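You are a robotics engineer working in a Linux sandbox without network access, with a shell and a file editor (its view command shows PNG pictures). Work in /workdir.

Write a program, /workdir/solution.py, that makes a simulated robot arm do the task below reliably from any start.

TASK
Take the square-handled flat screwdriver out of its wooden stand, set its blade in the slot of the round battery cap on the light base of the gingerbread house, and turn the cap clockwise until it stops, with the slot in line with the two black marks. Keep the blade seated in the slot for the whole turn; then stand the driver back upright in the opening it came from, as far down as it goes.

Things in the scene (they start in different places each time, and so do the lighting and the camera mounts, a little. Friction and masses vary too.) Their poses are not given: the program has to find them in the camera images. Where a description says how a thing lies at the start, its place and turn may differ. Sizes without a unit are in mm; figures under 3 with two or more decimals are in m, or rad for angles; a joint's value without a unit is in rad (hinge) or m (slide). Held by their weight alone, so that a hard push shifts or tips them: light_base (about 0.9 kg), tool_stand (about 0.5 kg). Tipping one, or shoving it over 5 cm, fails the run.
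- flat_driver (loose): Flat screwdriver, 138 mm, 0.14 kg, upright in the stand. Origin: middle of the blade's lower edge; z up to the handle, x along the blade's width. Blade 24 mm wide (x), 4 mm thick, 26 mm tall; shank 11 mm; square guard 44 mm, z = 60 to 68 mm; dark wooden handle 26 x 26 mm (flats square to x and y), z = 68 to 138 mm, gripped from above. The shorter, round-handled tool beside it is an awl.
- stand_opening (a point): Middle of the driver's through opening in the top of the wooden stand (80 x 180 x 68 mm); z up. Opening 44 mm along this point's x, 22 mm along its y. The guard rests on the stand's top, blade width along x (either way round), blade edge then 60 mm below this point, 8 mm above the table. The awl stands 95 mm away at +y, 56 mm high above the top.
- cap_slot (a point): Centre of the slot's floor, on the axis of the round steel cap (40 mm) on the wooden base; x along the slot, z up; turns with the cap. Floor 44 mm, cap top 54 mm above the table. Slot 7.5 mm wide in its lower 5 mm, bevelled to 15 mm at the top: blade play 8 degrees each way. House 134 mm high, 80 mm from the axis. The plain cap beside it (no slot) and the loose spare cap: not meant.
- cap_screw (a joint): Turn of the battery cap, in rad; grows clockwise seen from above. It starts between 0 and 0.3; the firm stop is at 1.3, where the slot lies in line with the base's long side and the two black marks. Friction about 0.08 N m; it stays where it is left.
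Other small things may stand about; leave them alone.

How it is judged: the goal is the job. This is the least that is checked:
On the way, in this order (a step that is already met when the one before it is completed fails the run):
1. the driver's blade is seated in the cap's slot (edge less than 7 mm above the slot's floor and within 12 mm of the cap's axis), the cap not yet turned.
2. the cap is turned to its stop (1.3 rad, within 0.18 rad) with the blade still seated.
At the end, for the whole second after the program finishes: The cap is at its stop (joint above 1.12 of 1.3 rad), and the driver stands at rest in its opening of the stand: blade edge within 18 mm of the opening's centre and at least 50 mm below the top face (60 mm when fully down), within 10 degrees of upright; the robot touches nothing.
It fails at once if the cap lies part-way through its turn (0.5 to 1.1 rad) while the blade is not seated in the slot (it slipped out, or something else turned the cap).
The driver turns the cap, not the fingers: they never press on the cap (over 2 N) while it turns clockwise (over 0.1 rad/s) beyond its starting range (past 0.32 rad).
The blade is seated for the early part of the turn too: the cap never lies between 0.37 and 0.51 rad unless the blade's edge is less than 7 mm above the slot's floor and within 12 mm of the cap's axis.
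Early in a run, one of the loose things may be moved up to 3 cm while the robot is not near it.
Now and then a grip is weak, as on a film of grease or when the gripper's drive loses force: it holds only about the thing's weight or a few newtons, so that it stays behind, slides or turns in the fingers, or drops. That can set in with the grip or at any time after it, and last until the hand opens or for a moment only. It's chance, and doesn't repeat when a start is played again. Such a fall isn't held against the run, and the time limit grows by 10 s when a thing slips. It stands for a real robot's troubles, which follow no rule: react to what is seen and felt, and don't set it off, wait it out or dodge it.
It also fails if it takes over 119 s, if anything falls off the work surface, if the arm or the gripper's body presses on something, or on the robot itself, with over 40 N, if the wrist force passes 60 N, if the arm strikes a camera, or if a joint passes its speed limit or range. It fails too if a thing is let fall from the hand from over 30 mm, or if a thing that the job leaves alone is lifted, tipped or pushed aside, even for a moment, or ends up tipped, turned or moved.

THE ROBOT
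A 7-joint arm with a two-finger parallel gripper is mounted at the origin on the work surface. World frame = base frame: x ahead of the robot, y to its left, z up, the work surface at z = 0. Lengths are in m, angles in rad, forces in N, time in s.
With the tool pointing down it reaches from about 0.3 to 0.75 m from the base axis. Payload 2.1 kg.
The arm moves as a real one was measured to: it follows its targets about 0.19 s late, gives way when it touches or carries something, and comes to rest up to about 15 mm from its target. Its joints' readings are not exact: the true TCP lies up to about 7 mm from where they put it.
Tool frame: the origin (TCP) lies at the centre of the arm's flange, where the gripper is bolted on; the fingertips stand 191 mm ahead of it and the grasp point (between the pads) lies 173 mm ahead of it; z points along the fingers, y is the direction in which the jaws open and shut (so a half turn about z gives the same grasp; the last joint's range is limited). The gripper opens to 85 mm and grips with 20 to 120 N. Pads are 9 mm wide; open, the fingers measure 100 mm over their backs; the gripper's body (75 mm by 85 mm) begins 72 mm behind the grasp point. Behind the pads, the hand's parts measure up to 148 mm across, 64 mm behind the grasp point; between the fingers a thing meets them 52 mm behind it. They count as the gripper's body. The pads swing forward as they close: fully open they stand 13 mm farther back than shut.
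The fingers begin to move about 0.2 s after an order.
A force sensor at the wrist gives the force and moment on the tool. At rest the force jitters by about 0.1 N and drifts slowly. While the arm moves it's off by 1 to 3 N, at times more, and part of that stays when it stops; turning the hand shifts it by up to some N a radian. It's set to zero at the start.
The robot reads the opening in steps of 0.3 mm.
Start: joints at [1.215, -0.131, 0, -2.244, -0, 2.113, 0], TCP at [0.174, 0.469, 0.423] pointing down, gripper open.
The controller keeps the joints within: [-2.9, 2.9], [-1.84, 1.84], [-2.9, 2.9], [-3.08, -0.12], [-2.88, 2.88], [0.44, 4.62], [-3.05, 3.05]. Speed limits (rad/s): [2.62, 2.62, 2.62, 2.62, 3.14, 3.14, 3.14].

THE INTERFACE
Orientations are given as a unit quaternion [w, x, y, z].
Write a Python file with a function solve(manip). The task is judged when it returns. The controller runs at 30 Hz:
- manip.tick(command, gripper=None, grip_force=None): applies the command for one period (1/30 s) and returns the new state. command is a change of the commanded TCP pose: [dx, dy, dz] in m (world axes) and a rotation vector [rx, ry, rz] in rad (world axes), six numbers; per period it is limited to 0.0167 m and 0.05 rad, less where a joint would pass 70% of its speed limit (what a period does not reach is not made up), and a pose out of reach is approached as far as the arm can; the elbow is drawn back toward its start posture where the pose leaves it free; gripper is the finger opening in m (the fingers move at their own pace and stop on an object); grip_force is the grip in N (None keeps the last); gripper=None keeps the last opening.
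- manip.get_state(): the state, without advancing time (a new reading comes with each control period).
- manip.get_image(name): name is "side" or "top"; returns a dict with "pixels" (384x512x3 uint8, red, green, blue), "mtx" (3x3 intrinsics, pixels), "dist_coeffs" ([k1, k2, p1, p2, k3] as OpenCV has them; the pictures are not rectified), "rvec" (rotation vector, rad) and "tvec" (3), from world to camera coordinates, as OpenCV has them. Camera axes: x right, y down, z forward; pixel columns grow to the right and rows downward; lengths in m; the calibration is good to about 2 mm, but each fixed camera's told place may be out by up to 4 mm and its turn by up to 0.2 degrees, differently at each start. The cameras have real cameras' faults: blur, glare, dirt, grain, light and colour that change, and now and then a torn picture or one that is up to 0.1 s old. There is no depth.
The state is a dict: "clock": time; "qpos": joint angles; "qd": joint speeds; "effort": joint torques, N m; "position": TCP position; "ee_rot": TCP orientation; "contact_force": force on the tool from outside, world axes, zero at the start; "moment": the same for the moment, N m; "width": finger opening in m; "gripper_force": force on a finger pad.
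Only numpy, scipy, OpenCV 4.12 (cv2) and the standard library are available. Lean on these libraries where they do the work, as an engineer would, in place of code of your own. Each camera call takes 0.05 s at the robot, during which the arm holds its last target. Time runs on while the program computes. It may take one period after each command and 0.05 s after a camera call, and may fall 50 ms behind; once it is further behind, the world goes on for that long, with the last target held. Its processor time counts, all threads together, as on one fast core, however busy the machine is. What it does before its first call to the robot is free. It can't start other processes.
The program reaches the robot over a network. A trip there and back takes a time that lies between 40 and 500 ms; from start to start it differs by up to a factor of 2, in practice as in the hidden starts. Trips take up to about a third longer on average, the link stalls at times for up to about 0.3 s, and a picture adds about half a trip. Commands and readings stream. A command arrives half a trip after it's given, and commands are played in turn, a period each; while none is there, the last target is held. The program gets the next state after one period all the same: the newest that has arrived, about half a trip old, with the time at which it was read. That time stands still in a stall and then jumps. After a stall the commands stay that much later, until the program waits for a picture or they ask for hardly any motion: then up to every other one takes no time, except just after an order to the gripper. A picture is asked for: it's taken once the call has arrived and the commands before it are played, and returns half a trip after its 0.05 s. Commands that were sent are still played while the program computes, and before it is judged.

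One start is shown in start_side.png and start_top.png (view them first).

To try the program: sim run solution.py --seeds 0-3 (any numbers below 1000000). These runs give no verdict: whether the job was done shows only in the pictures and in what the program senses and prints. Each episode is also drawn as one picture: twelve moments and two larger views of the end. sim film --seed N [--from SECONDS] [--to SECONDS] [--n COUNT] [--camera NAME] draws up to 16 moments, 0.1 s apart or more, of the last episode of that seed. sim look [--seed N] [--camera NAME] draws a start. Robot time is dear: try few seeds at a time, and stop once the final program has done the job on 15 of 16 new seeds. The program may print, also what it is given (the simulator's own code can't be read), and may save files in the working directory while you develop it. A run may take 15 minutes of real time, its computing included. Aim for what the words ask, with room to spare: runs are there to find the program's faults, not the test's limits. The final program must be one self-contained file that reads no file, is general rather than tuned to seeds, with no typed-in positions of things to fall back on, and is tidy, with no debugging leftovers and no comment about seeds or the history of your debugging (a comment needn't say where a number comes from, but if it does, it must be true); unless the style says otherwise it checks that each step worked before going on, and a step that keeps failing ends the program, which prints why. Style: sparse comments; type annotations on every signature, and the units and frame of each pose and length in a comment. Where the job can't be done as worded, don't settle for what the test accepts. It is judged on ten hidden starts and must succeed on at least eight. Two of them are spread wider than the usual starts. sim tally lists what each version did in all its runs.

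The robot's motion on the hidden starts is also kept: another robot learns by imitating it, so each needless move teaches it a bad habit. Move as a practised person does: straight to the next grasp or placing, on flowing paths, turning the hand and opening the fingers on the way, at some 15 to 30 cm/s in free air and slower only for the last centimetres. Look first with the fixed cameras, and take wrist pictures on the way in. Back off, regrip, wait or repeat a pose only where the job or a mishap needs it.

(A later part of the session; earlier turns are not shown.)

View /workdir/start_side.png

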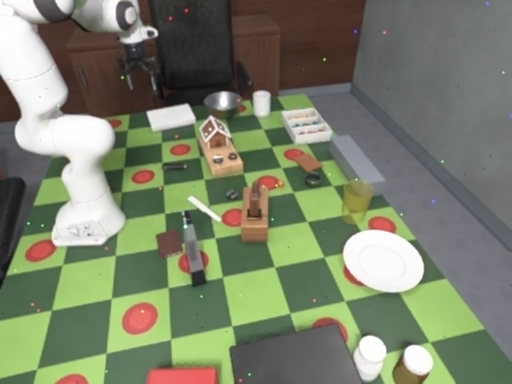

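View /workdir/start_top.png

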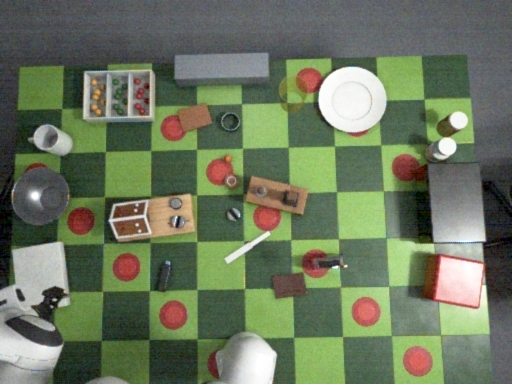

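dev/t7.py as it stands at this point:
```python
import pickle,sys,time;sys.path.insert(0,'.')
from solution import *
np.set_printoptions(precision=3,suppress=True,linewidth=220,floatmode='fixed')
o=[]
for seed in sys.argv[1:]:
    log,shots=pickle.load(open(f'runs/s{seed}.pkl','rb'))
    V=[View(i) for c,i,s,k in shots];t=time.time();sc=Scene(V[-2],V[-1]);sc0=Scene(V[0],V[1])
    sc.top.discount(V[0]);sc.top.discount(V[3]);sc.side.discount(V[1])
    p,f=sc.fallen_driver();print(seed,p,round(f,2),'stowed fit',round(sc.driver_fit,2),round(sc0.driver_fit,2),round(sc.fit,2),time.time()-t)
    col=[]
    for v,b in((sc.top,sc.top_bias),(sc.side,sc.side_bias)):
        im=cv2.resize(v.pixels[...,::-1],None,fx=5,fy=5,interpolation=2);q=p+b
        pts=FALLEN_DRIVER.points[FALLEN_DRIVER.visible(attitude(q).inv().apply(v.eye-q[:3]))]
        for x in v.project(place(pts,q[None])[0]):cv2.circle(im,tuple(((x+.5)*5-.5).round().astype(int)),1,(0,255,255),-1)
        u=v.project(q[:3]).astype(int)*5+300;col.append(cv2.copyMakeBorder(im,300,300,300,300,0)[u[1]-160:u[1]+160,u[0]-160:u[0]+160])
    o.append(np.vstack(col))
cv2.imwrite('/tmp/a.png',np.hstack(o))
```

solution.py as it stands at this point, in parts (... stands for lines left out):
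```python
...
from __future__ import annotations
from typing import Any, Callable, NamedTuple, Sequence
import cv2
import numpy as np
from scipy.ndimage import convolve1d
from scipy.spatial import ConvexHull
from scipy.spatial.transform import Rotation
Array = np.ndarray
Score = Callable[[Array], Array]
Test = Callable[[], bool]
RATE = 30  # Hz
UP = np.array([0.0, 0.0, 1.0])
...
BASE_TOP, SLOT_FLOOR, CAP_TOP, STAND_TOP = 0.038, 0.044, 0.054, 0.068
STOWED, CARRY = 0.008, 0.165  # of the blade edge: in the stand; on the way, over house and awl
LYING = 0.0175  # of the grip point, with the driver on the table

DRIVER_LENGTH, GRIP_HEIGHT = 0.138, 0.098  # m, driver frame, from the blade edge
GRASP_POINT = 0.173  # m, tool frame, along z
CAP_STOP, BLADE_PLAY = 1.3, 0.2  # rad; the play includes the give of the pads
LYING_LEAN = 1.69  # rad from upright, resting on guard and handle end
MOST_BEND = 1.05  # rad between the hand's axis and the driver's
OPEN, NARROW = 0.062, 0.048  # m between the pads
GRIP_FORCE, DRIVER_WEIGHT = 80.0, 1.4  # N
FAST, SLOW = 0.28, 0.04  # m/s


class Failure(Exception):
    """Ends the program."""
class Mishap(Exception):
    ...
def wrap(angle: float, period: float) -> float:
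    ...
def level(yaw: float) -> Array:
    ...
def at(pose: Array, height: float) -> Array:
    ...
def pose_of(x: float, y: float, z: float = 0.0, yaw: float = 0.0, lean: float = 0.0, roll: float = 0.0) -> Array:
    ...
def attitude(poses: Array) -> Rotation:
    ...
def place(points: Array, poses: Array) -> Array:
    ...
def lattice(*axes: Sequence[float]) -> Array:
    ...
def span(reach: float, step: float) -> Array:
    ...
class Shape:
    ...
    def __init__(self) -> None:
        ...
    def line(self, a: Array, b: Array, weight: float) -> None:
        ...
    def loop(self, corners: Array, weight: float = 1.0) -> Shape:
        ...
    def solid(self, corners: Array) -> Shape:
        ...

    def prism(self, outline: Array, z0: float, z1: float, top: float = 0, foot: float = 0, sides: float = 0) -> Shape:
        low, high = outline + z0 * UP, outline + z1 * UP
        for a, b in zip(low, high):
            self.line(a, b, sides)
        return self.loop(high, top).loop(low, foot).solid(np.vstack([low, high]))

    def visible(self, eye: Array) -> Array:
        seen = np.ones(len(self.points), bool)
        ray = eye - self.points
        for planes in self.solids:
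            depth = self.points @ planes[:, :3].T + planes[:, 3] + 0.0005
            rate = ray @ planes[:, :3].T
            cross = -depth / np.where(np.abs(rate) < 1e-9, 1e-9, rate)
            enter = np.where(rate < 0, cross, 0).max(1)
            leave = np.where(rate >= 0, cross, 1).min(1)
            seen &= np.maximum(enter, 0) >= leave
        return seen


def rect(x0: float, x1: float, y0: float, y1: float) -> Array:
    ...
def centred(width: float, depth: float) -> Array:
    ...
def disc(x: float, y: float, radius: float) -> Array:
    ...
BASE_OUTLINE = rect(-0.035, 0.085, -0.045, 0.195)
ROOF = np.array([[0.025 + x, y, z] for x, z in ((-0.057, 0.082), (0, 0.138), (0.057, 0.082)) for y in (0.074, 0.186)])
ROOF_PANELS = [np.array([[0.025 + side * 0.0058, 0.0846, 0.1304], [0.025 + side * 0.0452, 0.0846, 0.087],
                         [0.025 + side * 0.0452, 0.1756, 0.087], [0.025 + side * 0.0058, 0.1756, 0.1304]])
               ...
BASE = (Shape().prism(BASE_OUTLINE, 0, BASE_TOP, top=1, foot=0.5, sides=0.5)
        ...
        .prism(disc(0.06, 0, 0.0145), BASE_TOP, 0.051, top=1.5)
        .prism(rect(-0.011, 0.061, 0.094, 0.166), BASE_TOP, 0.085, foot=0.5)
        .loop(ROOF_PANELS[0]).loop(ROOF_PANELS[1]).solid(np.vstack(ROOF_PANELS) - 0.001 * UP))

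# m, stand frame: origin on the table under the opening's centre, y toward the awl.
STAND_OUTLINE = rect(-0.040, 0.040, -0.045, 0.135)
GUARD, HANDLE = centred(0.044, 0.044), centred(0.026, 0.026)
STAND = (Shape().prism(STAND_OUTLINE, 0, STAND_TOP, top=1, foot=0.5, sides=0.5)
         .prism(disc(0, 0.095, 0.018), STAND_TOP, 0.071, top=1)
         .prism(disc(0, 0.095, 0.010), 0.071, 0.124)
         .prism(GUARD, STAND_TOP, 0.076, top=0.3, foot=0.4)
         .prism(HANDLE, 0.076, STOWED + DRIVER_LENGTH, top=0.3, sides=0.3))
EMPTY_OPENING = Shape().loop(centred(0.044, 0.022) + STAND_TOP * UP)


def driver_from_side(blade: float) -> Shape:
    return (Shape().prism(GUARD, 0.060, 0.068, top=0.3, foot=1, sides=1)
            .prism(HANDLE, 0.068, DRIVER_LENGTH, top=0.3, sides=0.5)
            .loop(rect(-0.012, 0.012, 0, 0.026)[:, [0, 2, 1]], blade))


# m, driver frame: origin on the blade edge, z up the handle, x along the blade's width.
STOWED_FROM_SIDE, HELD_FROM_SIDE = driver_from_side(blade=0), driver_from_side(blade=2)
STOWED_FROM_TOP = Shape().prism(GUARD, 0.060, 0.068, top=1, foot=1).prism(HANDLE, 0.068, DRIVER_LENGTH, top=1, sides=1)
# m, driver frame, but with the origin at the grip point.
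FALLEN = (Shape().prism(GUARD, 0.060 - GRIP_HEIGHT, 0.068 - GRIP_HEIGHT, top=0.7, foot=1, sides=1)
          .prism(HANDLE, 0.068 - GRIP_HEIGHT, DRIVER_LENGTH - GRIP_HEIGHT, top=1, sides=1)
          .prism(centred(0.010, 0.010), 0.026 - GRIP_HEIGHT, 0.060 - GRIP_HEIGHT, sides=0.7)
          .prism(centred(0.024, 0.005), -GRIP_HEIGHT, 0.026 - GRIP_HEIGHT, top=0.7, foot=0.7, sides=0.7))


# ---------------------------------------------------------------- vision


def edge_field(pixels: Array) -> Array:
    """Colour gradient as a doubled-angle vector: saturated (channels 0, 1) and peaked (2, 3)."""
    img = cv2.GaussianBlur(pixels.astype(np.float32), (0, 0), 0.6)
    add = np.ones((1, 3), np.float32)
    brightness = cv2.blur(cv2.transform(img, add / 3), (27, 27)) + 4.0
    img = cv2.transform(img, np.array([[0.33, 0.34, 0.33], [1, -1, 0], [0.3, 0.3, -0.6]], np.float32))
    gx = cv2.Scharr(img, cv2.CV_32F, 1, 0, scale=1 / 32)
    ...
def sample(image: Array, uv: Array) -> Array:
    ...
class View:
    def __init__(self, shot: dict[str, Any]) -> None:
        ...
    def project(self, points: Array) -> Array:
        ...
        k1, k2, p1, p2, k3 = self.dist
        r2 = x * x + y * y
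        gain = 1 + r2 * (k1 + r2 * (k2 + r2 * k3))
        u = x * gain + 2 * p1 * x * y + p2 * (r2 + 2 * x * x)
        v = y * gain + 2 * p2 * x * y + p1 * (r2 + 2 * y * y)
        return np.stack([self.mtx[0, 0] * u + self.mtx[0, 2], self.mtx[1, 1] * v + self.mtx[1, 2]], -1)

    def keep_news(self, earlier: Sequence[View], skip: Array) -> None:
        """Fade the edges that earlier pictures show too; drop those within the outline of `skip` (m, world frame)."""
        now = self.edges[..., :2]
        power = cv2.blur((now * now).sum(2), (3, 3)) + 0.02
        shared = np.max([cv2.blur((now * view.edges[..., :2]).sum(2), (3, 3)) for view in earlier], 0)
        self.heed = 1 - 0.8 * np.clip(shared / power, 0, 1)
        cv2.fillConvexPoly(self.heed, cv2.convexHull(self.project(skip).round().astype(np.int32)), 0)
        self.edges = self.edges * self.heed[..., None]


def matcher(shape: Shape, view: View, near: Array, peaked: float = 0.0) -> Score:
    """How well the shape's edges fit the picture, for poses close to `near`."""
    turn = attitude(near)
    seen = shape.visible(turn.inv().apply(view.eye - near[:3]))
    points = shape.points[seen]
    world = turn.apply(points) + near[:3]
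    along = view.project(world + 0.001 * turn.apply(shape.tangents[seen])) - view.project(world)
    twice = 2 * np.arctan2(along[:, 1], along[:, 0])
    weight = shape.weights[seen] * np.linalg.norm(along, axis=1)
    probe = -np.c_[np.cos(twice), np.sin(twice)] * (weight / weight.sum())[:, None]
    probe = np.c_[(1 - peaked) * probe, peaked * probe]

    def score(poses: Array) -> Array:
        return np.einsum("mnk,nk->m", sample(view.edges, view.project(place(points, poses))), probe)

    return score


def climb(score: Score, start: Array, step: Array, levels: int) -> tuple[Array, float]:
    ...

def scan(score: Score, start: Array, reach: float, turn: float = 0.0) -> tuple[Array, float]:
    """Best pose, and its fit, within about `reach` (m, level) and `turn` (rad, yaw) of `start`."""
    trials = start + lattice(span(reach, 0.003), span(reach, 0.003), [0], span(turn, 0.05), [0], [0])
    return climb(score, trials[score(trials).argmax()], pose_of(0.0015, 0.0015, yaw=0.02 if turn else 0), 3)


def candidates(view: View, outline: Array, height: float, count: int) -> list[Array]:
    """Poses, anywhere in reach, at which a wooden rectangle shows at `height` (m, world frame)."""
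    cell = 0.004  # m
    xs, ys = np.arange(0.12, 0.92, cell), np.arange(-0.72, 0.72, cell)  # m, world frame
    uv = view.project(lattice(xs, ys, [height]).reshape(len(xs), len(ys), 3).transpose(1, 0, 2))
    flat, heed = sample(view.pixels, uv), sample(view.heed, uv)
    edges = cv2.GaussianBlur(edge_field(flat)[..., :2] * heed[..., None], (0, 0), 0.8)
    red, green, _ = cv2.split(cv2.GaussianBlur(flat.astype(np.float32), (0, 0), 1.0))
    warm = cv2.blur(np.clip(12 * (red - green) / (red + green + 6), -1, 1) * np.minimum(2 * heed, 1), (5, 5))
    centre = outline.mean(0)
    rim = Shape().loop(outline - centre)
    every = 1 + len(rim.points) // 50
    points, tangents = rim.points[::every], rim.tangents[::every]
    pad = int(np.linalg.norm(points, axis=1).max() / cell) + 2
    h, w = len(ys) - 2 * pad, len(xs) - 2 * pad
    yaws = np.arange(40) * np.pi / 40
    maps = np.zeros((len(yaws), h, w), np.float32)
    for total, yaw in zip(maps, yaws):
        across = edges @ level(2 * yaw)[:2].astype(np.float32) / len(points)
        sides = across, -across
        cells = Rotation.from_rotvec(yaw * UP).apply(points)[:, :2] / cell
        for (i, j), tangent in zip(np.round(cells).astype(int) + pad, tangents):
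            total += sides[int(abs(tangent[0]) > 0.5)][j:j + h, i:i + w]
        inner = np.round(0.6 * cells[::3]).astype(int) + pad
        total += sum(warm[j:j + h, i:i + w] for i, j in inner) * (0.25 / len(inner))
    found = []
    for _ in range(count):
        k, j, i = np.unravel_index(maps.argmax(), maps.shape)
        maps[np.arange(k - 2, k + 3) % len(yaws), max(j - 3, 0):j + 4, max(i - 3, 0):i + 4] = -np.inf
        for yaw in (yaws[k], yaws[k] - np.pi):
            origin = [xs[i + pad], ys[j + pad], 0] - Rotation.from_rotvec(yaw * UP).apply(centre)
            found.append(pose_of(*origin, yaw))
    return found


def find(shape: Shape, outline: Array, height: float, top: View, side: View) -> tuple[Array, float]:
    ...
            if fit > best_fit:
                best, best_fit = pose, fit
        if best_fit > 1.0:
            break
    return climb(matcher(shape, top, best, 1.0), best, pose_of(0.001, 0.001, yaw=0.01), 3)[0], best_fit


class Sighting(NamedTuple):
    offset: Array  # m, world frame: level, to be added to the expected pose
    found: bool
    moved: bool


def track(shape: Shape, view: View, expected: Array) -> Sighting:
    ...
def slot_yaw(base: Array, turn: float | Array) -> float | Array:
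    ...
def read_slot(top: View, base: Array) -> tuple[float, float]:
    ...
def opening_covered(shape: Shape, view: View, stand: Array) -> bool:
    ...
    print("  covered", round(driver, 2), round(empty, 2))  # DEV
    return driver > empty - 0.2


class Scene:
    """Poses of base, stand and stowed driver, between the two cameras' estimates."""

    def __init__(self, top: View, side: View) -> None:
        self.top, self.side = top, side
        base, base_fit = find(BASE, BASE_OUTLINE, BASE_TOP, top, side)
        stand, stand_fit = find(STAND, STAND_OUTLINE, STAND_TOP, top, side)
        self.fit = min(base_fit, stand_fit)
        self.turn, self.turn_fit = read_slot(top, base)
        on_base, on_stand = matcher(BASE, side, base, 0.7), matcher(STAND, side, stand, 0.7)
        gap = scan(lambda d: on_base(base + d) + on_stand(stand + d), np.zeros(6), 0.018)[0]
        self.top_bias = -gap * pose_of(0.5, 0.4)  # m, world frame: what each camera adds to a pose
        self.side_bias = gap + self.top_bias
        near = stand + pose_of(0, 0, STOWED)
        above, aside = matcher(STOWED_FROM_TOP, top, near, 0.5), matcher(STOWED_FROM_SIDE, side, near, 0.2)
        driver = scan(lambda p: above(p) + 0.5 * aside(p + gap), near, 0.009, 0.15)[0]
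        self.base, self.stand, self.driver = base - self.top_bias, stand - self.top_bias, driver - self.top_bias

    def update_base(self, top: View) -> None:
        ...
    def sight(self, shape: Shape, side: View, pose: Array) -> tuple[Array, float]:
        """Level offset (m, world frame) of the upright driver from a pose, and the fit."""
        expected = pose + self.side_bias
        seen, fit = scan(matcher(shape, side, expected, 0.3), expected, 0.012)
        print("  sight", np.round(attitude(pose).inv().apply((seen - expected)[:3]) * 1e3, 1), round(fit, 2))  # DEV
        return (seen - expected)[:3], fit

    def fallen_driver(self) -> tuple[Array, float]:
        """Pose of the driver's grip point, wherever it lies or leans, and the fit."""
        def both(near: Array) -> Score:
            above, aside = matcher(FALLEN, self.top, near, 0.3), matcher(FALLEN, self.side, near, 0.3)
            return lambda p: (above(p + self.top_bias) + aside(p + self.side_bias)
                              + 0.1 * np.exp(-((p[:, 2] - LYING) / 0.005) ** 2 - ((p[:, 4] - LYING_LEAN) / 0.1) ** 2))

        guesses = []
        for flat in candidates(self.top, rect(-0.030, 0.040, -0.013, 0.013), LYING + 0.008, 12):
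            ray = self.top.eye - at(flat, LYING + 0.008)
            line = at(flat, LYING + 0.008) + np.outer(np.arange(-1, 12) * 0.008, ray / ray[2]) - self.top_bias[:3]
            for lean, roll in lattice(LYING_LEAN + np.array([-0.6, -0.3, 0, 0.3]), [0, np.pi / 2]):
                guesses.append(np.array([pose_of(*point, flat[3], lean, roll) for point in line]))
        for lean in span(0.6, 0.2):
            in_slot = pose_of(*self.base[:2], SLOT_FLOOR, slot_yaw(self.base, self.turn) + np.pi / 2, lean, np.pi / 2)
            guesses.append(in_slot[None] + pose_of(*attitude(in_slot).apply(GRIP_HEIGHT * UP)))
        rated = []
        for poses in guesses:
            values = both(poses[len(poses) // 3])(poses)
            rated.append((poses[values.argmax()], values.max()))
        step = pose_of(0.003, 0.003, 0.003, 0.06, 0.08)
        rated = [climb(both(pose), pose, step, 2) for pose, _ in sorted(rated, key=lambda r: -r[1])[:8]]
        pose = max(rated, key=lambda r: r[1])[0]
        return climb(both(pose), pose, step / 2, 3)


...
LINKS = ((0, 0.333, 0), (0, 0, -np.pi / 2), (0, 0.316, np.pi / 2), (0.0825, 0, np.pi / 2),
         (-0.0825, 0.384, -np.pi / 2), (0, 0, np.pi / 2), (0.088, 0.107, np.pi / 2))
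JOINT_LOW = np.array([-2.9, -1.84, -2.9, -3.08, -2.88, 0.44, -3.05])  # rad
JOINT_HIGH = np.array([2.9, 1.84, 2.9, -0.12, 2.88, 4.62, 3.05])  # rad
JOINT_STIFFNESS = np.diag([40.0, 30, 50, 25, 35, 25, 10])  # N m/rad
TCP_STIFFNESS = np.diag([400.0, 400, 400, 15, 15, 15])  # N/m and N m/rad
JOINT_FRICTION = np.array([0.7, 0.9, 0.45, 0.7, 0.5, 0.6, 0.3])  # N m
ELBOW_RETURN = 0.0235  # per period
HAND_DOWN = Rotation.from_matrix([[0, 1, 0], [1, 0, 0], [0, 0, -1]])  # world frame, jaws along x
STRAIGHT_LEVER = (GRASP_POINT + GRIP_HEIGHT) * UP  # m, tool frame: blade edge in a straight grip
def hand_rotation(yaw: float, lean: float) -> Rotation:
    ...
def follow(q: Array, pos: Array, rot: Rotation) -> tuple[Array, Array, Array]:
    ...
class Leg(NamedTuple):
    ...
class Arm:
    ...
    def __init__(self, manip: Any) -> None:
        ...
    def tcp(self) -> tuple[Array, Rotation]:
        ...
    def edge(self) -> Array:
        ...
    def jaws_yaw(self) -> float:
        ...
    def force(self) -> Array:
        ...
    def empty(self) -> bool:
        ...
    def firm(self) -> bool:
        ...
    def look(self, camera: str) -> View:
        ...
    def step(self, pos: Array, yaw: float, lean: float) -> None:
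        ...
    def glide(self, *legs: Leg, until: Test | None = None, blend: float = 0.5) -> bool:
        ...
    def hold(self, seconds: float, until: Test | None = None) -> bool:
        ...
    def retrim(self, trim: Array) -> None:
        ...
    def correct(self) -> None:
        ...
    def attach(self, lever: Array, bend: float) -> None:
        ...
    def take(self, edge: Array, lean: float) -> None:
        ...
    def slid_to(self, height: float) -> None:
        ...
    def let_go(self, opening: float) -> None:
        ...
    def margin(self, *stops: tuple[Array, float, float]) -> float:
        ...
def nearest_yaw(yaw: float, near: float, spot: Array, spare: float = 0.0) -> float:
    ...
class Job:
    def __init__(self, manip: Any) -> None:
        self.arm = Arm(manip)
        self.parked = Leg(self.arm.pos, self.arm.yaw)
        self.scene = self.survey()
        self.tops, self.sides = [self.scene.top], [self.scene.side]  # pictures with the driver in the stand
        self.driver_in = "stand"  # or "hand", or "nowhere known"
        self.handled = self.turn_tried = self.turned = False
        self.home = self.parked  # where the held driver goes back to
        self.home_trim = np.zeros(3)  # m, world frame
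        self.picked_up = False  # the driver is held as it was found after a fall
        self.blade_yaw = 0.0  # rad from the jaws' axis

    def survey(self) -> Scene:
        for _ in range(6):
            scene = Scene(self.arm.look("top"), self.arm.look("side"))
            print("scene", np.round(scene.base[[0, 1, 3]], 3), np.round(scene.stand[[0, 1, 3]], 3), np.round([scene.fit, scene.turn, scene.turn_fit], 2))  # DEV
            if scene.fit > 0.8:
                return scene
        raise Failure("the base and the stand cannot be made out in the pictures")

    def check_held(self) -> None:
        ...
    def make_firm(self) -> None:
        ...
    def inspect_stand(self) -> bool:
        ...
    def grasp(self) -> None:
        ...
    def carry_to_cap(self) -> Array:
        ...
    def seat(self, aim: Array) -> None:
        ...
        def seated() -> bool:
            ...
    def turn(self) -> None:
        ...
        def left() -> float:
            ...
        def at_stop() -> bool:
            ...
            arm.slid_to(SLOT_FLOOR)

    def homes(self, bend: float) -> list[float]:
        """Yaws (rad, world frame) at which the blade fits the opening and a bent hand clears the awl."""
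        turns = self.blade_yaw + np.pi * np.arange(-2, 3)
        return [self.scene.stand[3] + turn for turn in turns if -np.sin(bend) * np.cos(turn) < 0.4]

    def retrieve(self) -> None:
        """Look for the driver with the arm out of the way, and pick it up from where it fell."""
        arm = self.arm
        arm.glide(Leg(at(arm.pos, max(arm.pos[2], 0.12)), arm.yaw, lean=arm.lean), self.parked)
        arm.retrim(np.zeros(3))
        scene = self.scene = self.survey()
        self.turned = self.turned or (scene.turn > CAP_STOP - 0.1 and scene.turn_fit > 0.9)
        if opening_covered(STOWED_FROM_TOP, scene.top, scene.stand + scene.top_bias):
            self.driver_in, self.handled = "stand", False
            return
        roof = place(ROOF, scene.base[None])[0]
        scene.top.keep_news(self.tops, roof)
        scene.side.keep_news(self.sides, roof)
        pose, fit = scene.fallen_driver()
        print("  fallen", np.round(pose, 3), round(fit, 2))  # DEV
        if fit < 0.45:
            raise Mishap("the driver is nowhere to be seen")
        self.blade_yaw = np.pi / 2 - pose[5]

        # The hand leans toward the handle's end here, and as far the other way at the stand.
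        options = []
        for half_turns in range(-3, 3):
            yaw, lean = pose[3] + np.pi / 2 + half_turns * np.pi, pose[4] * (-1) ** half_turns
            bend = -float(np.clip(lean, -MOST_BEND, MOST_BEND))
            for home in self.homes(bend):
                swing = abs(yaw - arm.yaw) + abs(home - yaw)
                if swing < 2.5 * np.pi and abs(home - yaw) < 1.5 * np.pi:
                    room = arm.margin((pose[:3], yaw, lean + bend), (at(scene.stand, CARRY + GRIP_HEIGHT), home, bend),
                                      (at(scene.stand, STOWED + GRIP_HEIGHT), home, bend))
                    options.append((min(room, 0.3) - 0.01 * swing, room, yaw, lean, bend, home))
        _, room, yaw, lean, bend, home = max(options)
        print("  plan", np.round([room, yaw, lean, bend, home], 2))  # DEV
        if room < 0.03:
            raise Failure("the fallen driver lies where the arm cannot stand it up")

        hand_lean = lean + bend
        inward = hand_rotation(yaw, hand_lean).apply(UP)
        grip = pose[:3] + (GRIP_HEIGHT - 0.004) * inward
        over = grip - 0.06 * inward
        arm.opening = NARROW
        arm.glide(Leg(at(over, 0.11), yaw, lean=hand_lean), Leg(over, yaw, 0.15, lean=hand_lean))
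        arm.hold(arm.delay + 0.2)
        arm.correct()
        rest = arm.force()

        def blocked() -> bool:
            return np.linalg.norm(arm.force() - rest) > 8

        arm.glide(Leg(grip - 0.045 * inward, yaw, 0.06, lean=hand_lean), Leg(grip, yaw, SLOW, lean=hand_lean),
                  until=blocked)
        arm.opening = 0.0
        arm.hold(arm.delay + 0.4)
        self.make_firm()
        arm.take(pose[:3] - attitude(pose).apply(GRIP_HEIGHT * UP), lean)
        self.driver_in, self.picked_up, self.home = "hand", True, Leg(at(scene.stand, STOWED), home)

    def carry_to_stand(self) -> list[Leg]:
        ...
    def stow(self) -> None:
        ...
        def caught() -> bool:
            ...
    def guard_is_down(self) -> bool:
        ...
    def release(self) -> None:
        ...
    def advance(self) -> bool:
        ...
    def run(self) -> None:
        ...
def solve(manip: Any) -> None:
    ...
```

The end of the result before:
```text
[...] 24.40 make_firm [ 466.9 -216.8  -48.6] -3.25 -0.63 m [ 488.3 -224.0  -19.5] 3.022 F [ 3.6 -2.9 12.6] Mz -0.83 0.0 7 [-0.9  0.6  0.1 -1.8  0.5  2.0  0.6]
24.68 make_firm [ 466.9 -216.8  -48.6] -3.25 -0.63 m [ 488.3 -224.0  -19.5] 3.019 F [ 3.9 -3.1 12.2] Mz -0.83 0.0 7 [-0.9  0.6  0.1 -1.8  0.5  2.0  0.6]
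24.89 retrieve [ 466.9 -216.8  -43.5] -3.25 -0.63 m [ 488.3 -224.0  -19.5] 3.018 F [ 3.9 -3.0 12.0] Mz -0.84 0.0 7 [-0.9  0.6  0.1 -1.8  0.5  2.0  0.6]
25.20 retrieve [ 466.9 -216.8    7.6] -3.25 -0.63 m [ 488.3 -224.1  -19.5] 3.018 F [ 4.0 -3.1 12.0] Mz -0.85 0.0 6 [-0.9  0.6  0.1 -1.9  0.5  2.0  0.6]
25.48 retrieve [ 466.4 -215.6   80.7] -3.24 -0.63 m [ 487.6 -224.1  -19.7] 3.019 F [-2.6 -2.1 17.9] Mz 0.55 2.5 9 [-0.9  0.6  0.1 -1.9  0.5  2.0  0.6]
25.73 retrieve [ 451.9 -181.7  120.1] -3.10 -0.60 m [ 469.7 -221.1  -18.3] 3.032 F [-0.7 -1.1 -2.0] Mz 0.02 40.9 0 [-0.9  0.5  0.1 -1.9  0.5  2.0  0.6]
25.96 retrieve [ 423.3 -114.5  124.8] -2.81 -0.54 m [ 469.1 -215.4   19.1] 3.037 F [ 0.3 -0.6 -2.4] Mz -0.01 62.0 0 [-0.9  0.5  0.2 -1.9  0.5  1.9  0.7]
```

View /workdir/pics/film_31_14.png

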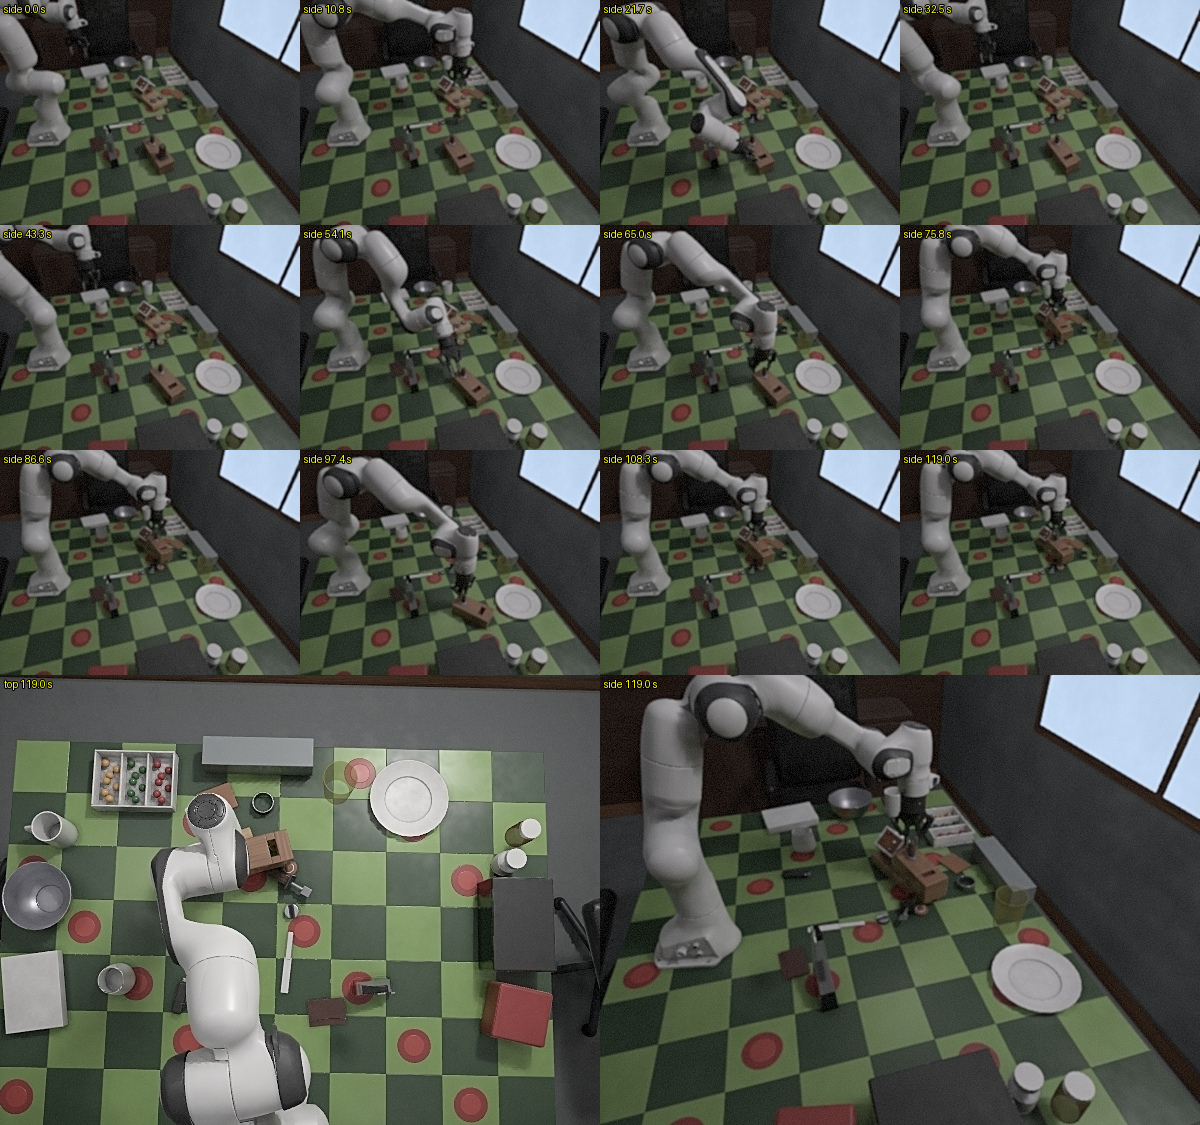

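```bash
cd /workdir; cp runs/s14.pkl runs/s114.pkl; cp runs/s15.pkl runs/s115.pkl; python -c "
import pickle,numpy as np,cv2
o=[]
for s in (14,15):
  log,sh=pickle.load(open(f'runs/s{s}.pkl','rb'));sh=[x for x in sh if x[2]['tag']=='survey']
  g=lambda j:(255*(j/np.percentile(j,99.5)).clip(0,1)**.8).astype(np.uint8)
  o.append(np.hstack([cv2.resize(g(sh[2][1]['pixels'][120:270,100:400,::-1]),None,fx=4,fy=4,interpolation=2),cv2.resize(g(sh[3][1]['pixels'][140:290,190:340,::-1]),None,fx=4,fy=4,interpolation=2)]))
cv2.imwrite('/tmp/a.png',np.vstack(o))"
```

View /tmp/a.png

View /workdir/pics/part_1_15.png

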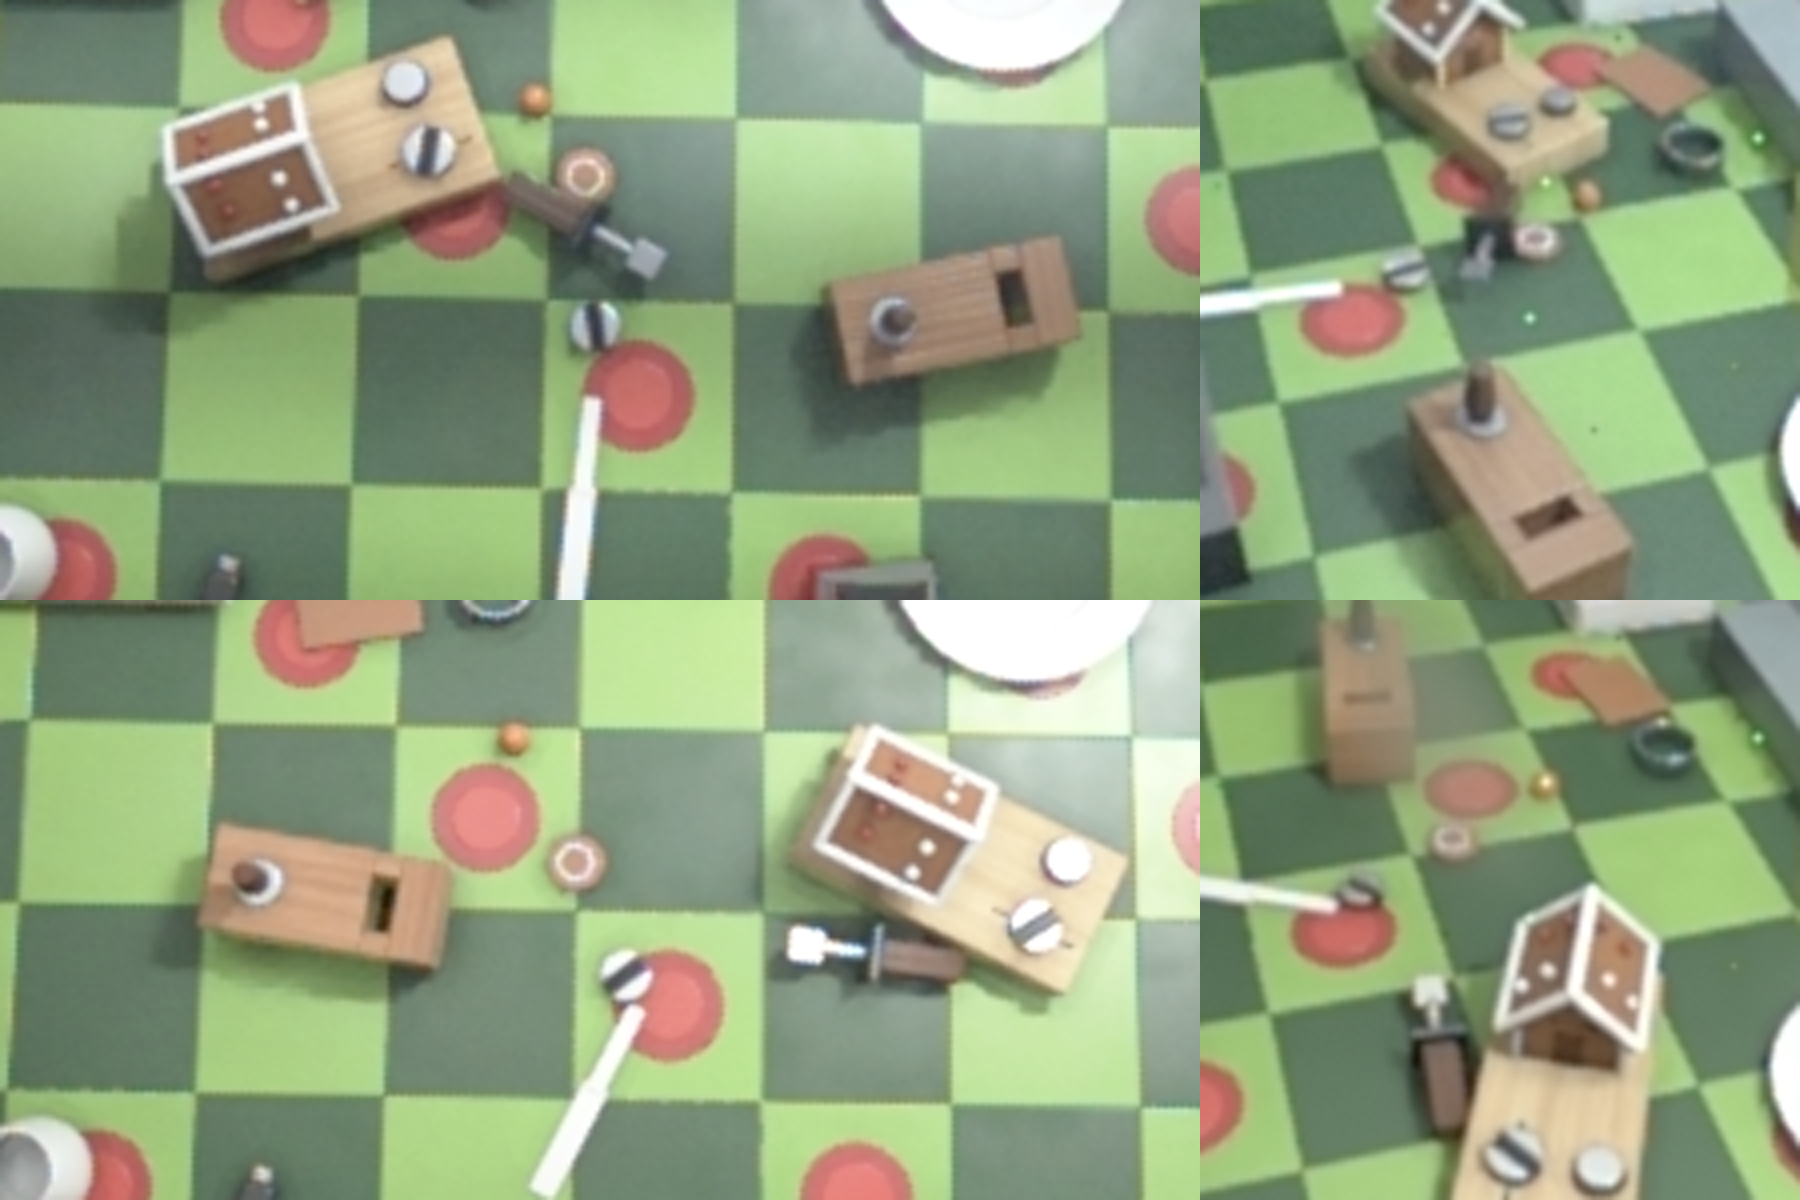

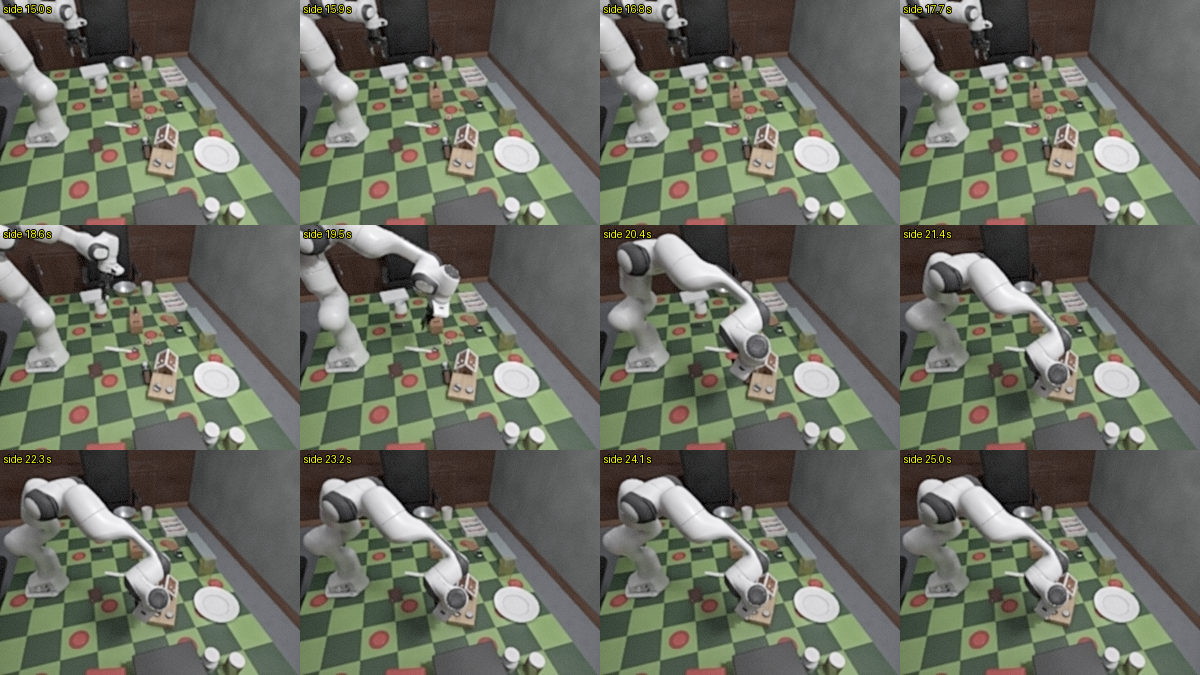

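```bash
cd /workdir; python - <<'E'
s=open('solution.py').read()
def rep(a,b):
    global s
    assert s.count(a)==1,a
    s=s.replace(a,b)
rep('''    def visible(self, eye''','''    def clearance(self, pose: Array, points: Array) -> Array:
        """Distance (m, a lower bound) of world points from the solids under a pose; negative inside."""
        own = attitude(pose).inv().apply(points - pose[:3])
        return np.min([(own @ planes[:, :3].T + planes[:, 3]).max(1) for planes in self.solids], 0)

    def visible(self, eye''')
rep('''STAND = (Shape().prism(STAND_OUTLINE, 0, STAND_TOP, top=1, foot=0.5, sides=0.5)
         .prism(disc(0, 0.095, 0.018), STAND_TOP, 0.071, top=1)
         .prism(disc(0, 0.095, 0.010), 0.071, 0.124)
         .prism(GUARD, STAND_TOP, 0.076, top=0.3, foot=0.4)
         .prism(HANDLE, 0.076, STOWED + DRIVER_LENGTH, top=0.3, sides=0.3))
EMPTY_OPENING = Shape().loop(centred(0.044, 0.022) + STAND_TOP * UP)


''','''OPENING = centred(0.044, 0.022) + STAND_TOP * UP


def bare_stand() -> Shape:
    return (Shape().prism(STAND_OUTLINE, 0, STAND_TOP, top=1, foot=0.5, sides=0.5)
            .prism(disc(0, 0.095, 0.018), STAND_TOP, 0.071, top=1)
            .prism(disc(0, 0.095, 0.010), 0.071, 0.124))


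STAND = (bare_stand().prism(GUARD, STAND_TOP, 0.076, top=0.3, foot=0.4)
         .prism(HANDLE, 0.076, STOWED + DRIVER_LENGTH, top=0.3, sides=0.3))
EMPTY_STAND, EMPTY_OPENING = bare_stand().loop(OPENING), Shape().loop(OPENING)


''')
rep('''sides=0.7))


# ------''','''sides=0.7))
# m: the lying driver from above, x from the grip point toward the handle's end.
FALLEN_OUTLINES = [rect(-0.030, 0.040, -0.013, 0.013), rect(-0.038, -0.030, -0.022, 0.022),
                   rect(-0.090, -0.038, -0.005, 0.005)]

# m, tool frame, from the grasp point: fingers opened to NARROW, knuckles, body and wrist.
HAND = np.vstack([lattice([-x, 0, x], [-y, y] if z > -0.05 else [-y, 0, y], [z]) for x, y, z in (
    (0.005, 0.030, 0.016), (0.008, 0.032, 0), (0.012, 0.036, -0.02), (0.018, 0.052, -0.042), (0.02, 0.066, -0.064),
    (0.037, 0.055, -0.08), (0.037, 0.042, -0.11), (0.037, 0.042, -0.14), (0.045, 0.045, -0.18), (0.055, 0.055, -0.23),
    (0.06, 0.06, -0.28))])


# ------''')
a=s.index("    def keep_news");b=s.index("def matcher")
s=s[:a]+'''    def keep_news(self, earlier: Sequence[View], known: Sequence[tuple[Shape, Array]], skip: Array) -> None:
        """Fade the edges of earlier pictures and of posed shapes; drop those within `skip` (m, world frame)."""
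        now = self.edges[..., :2]
        power = cv2.blur((now * now).sum(2), (3, 3)) + 0.02
        shared = np.max([cv2.blur((now * view.edges[..., :2]).sum(2), (3, 3)) for view in earlier], 0)
        self.heed = 1 - 0.7 * np.clip(shared / power, 0, 1)
        for shape, pose in known:
            points = shape.points[shape.visible(attitude(pose).inv().apply(self.eye - pose[:3]))]
            for u, v in self.project(place(points, pose[None])[0]).round().astype(int):
                cv2.circle(self.heed, (u, v), 2, 0.3, -1)
        cv2.fillConvexPoly(self.heed, cv2.convexHull(self.project(skip).round().astype(np.int32)), 0)
        self.edges = self.edges * self.heed[..., None]


'''+s[b:]
a=s.index("def candidates");b=s.index("class Sighting")
s=s[:a]+'''def candidates(view: View, outlines: Sequence[Array], height: float, count: int) -> list[Array]:
    """Poses, anywhere in reach, at which these rectangles, the first of wood, show at `height` (m, world frame)."""
    cell = 0.004  # m
    xs, ys = np.arange(0.08, 0.92, cell), np.arange(-0.72, 0.72, cell)  # m, world frame
    uv = view.project(lattice(xs, ys, [height]).reshape(len(xs), len(ys), 3).transpose(1, 0, 2))
    flat, heed = sample(view.pixels, uv), sample(view.heed, uv)
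    edges = cv2.GaussianBlur(edge_field(flat)[..., :2] * heed[..., None], (0, 0), 0.8)
    red, green, _ = cv2.split(cv2.GaussianBlur(flat.astype(np.float32), (0, 0), 1.0))
    warm = cv2.blur(np.clip(12 * (red - green) / (red + green + 6), -1, 1) * np.minimum(2 * heed, 1), (5, 5))
    centre = outlines[0].mean(0)
    rim = Shape()
    for outline in outlines:
        rim.loop(outline - centre)
    every = 1 + len(rim.points) // 70
    points, tangents = rim.points[::every], rim.tangents[::every]
    wood = 0.6 * Shape().loop(outlines[0] - centre).points[::3 * every]
    pad = int(np.linalg.norm(points, axis=1).max() / cell) + 2
    h, w = len(ys) - 2 * pad, len(xs) - 2 * pad
    half_turns = (0, np.pi) if len(outlines) == 1 else (0,)
    yaws = np.arange(80 // len(half_turns)) * np.pi / 40
    maps = np.zeros((len(yaws), h, w), np.float32)
    for total, yaw in zip(maps, yaws):
        across = edges @ level(2 * yaw)[:2].astype(np.float32) / len(points)
        sides = across, -across
        turn = Rotation.from_rotvec(yaw * UP)
        rim_cells, wood_cells = (np.round(turn.apply(p)[:, :2] / cell).astype(int) + pad for p in (points, wood))
        for (i, j), tangent in zip(rim_cells, tangents):
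            total += sides[int(abs(tangent[0]) > 0.5)][j:j + h, i:i + w]
        total += sum(warm[j:j + h, i:i + w] for i, j in wood_cells) * (0.25 / len(wood) / len(outlines))
    found = []
    for _ in range(count):
        k, j, i = np.unravel_index(maps.argmax(), maps.shape)
        maps[np.arange(k - 2, k + 3) % len(yaws), max(j - 3, 0):j + 4, max(i - 3, 0):i + 4] = -np.inf
        for yaw in yaws[k] - np.array(half_turns):
            origin = [xs[i + pad], ys[j + pad], 0] - Rotation.from_rotvec(yaw * UP).apply(centre)
            found.append(pose_of(*origin, yaw))
    return found


def find(shape: Shape, outline: Array, height: float, top: View, side: View, last: Array | None) -> tuple[Array, float]:
    """Pose as the top camera has it, and the summed fit in both cameras; close to the `last` pose, if given."""
    best, best_fit = np.zeros(6), -np.inf
    for source in (top, side):
        guesses = (candidates(source, [outline], height, 5) if last is None
                   else [scan(matcher(shape, source, last), last, 0.04, 0.15)[0]])
        for pose in guesses:
            pose, fit = climb(matcher(shape, top, pose), pose, pose_of(0.003, 0.003, yaw=0.03), 2)
            fit += climb(matcher(shape, side, pose), pose, pose_of(0.003, 0.003), 2)[1]
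            if fit > best_fit:
                best, best_fit = pose, fit
        if best_fit > 1.0:
            break
    return climb(matcher(shape, top, best, 1.0), best, pose_of(0.001, 0.001, yaw=0.01), 3)[0], best_fit


'''+s[b:]
rep('''side: View) -> None:
        self.top, self.side = top, side
        base, base_fit = find(BASE, BASE_OUTLINE, BASE_TOP, top, side)
        stand, stand_fit = find(STAND, STAND_OUTLINE, STAND_TOP, top, side)
''','''side: View, last: Scene | None = None) -> None:
        self.top, self.side = top, side
        base, base_fit = find(BASE, BASE_OUTLINE, BASE_TOP, top, side, last and last.base)
        stand, stand_fit = find(STAND, STAND_OUTLINE, STAND_TOP, top, side, last and last.stand)
''')
a=s.index("    def fallen_driver");b=s.index("        for lean in span(0.6")
s=s[:a]+'''    def clearance(self, points: Array) -> Array:
        """Distance (m) of world points from the base, the house, the empty stand and the awl."""
        return np.minimum(BASE.clearance(self.base, points), EMPTY_STAND.clearance(self.stand, points))

    def fallen_driver(self, tops: Sequence[View], sides: Sequence[View]) -> tuple[Array, float]:
        """Pose of the driver's grip point, wherever it lies or leans, and the fit; given pictures from before."""
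        for view, earlier, bias in ((self.top, tops, self.top_bias), (self.side, sides, self.side_bias)):
            base, stand = self.base + bias, self.stand + bias
            view.keep_news(earlier, [(BASE, base), (EMPTY_STAND, stand)], place(ROOF, base[None])[0])

        def both(near: Array) -> Score:
            above, aside = matcher(FALLEN, self.top, near, 0.3), matcher(FALLEN, self.side, near, 0.3)

            def score(poses: Array) -> Array:
                lying = np.exp(-((poses[:, 2] - LYING) / 0.005) ** 2 - ((poses[:, 4] - LYING_LEAN) / 0.1) ** 2)
                buried = self.clearance(poses[:, :3]) < 0.006
                return above(poses + self.top_bias) + aside(poses + self.side_bias) + 0.1 * lying - buried

            return score

        guesses = []
        for flat in candidates(self.top, FALLEN_OUTLINES, LYING + 0.008, 16):
            ray = self.top.eye - at(flat, LYING + 0.008)
            line = at(flat, LYING + 0.008) + np.outer(np.arange(-1, 12) * 0.008, ray / ray[2]) - self.top_bias[:3]
            for lean, roll in lattice(LYING_LEAN + np.array([-0.6, -0.3, 0, 0.3]), [0, np.pi / 2]):
                guesses.append(np.array([pose_of(*point, flat[3], lean, roll) for point in line]))
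'''+s[b:]
rep('''    def survey(self) -> Scene:''','''    def survey(self, last: Scene | None = None) -> Scene:''')
rep('''self.arm.look("side"))
            print("scene"''','''self.arm.look("side"), last)
            print("scene"''')
rep("self.scene = self.survey()\n        self.turned =","self.scene = self.survey(self.scene)\n        self.turned =")
a=s.index("        roof = place(ROOF, scene.base");b=s.index("        arm.opening = NARROW")
s=s[:a]+'''        pose, fit = scene.fallen_driver(self.tops, self.sides)
        print("  fallen", np.round(pose, 3), round(fit, 2))  # DEV
        if fit < 0.55:
            raise Mishap("the driver is nowhere to be seen")
        self.blade_yaw = np.pi / 2 - pose[5]
        point, yaw, lean, bend, home = self.plan_pick(pose)
        hand_lean = lean + bend
        inward = hand_rotation(yaw, hand_lean).apply(UP)
        grip = point + GRIP_HEIGHT * inward
        over = grip - 0.06 * inward
'''+s[b:]
rep('''    def retrieve(self)''','''    def plan_pick(self, pose: Array) -> tuple[Array, float, float, float, float]:
        """Grasp point (m, world frame), jaws' yaw, driver's lean, bend and yaw at the stand (rad) for a fallen driver.

        The hand leans toward the handle's end here and, with the driver upright, the other way at the stand.
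        """
        arm, scene = self.arm, self.scene

        def room(point: Array, yaw: float, lean: float) -> float:
            hand = hand_rotation(yaw, lean)
            return scene.clearance(np.vstack([point + hand.apply(HAND - back * UP) for back in (0, 0.02, 0.04)])).min()

        at_stand = at(scene.stand, STOWED + GRIP_HEIGHT)
        plans = []
        for most, shift, half_turns in lattice([1.05, 1.22, 1.4], [0, -0.008, 0.014], range(-3, 3)):
            yaw, lean = pose[3] + np.pi / 2 + half_turns * np.pi, pose[4] * (-1) ** half_turns
            bend = -float(np.clip(lean, -most, most))
            point = pose[:3] + attitude(pose).apply(shift * UP) - hand_rotation(yaw, lean + bend).apply(0.004 * UP)
            here = room(point, yaw, lean + bend)
            for home in self.homes(bend):
                swing = abs(yaw - arm.yaw) + abs(home - yaw)
                free = min(here, room(at_stand, home, bend), 0.008)
                if free > -0.002 and swing < 2.5 * np.pi:
                    plans.append((abs(bend) + 5 * abs(shift) + 0.03 * swing - 60 * free, (point, yaw, lean, bend, home)))
        plans.sort(key=lambda entry: entry[0])
        for _, (point, yaw, lean, bend, home) in plans[:30]:
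            if arm.margin((point, yaw, lean + bend), (at_stand + CARRY * UP, home, bend), (at_stand, home, bend)) > 0.12:
                print("  plan", np.round([yaw, lean, bend, home], 2), round(room(point, yaw, lean + bend), 3), round(room(at_stand, home, bend), 3))  # DEV
                return point, yaw, lean, bend, home
        raise Failure("the fallen driver lies where the hand cannot take it and stand it up")

    def retrieve(self)''')
rep("MOST_BEND = 1.05  # rad between the hand's axis and the driver's\n","")
rep("0.062, 0.048","0.062, 0.046")
open('solution.py','w').write(s)
E
cat > dev/t7.py <<'E'
import pickle,sys,time;sys.path.insert(0,'.')
from solution import *
import solution
solution.print=lambda *a:print(*a) if 'plan' in str(a[0]) else None
np.set_printoptions(precision=3,suppress=True,linewidth=220,floatmode='fixed')
o=[]
class M:
    def get_state(s):return st
for seed in sys.argv[1:]:
    log,shots=pickle.load(open(f'runs/s{seed}.pkl','rb'))
    V=[View(i) for c,i,s,k in shots];sc0=Scene(V[0],V[1]);sc0.update_base(V[3]);t=time.time()
    k=[n for n,x in enumerate(shots) if x[0]=='top' and n>4 and x[2]['position'][1]>.4][0];st=shots[k+1][2]
    sc=Scene(V[k],V[k+1],sc0)
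    p,f=sc.fallen_driver([V[0],V[3]],[V[1]]);print(seed,p,round(f,2),round(sc.fit,2),round(time.time()-t,2))
    j=Job.__new__(Job);j.arm=Arm(M());j.scene=sc;j.blade_yaw=np.pi/2-p[5];t=time.time()
    try:j.plan_pick(p)
    except Failure as e:print(e)
    print('   t',round(time.time()-t,2))
    col=[]
    for v,b in((sc.top,sc.top_bias),(sc.side,sc.side_bias)):
        im=cv2.resize(v.pixels[...,::-1],None,fx=4,fy=4,interpolation=2);q=p+b
        pts=FALLEN.points[FALLEN.visible(attitude(q).inv().apply(v.eye-q[:3]))]
        for x in v.project(place(pts,q[None])[0]):cv2.circle(im,tuple(((x+.5)*4-.5).round().astype(int)),1,(0,255,255),-1)
        u=v.project(q[:3]).astype(int)*4+300;col.append(cv2.copyMakeBorder(im,300,300,300,300,0)[u[1]-130:u[1]+130,u[0]-125:u[0]+125])
    o.append(np.vstack(col))
cv2.imwrite('/tmp/a.png',np.hstack(o))
E
for s in 12 13 16 17; do cp runs/s$s.pkl runs/s1$s.pkl; done; python dev/t7.py 112 113 114 115 116 117
```

View /tmp/a.png

```text
112 [0.298 0.016 0.017 1.859 1.660 1.571] 1.67 1.2 2.56
  plan [ 0.290 -1.660  1.050 -0.390] 0.028 0.026
   t 0.42
113 [ 0.557 -0.075  0.018  6.141  1.680  0.000] 1.04 1.13 2.49
  plan [-1.710 -1.680  1.220 -2.070] 0.009 0.028
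   t 0.41
114 [ 0.571 -0.004  0.019  1.055  1.720  1.571] 1.12 1.13 2.44
the fallen driver lies where the hand cannot take it and stand it up
   t 2.85
115 [ 0.462 -0.265  0.018  4.611  1.680  1.571] 1.46 1.06 2.26
the fallen driver lies where the hand cannot take it and stand it up
   t 0.2
116 [ 0.439 -0.028  0.028  2.412  1.370  0.000] 0.66 1.18 2.4
  plan [-2.300  1.370 -1.050 -1.210] 0.031 0.026
   t 0.53
117 [ 0.509 -0.516  0.016  6.074  1.700  0.000] 0.8 1.06 2.8
the fallen driver lies where the hand cannot take it and stand it up
   t 2.96
```

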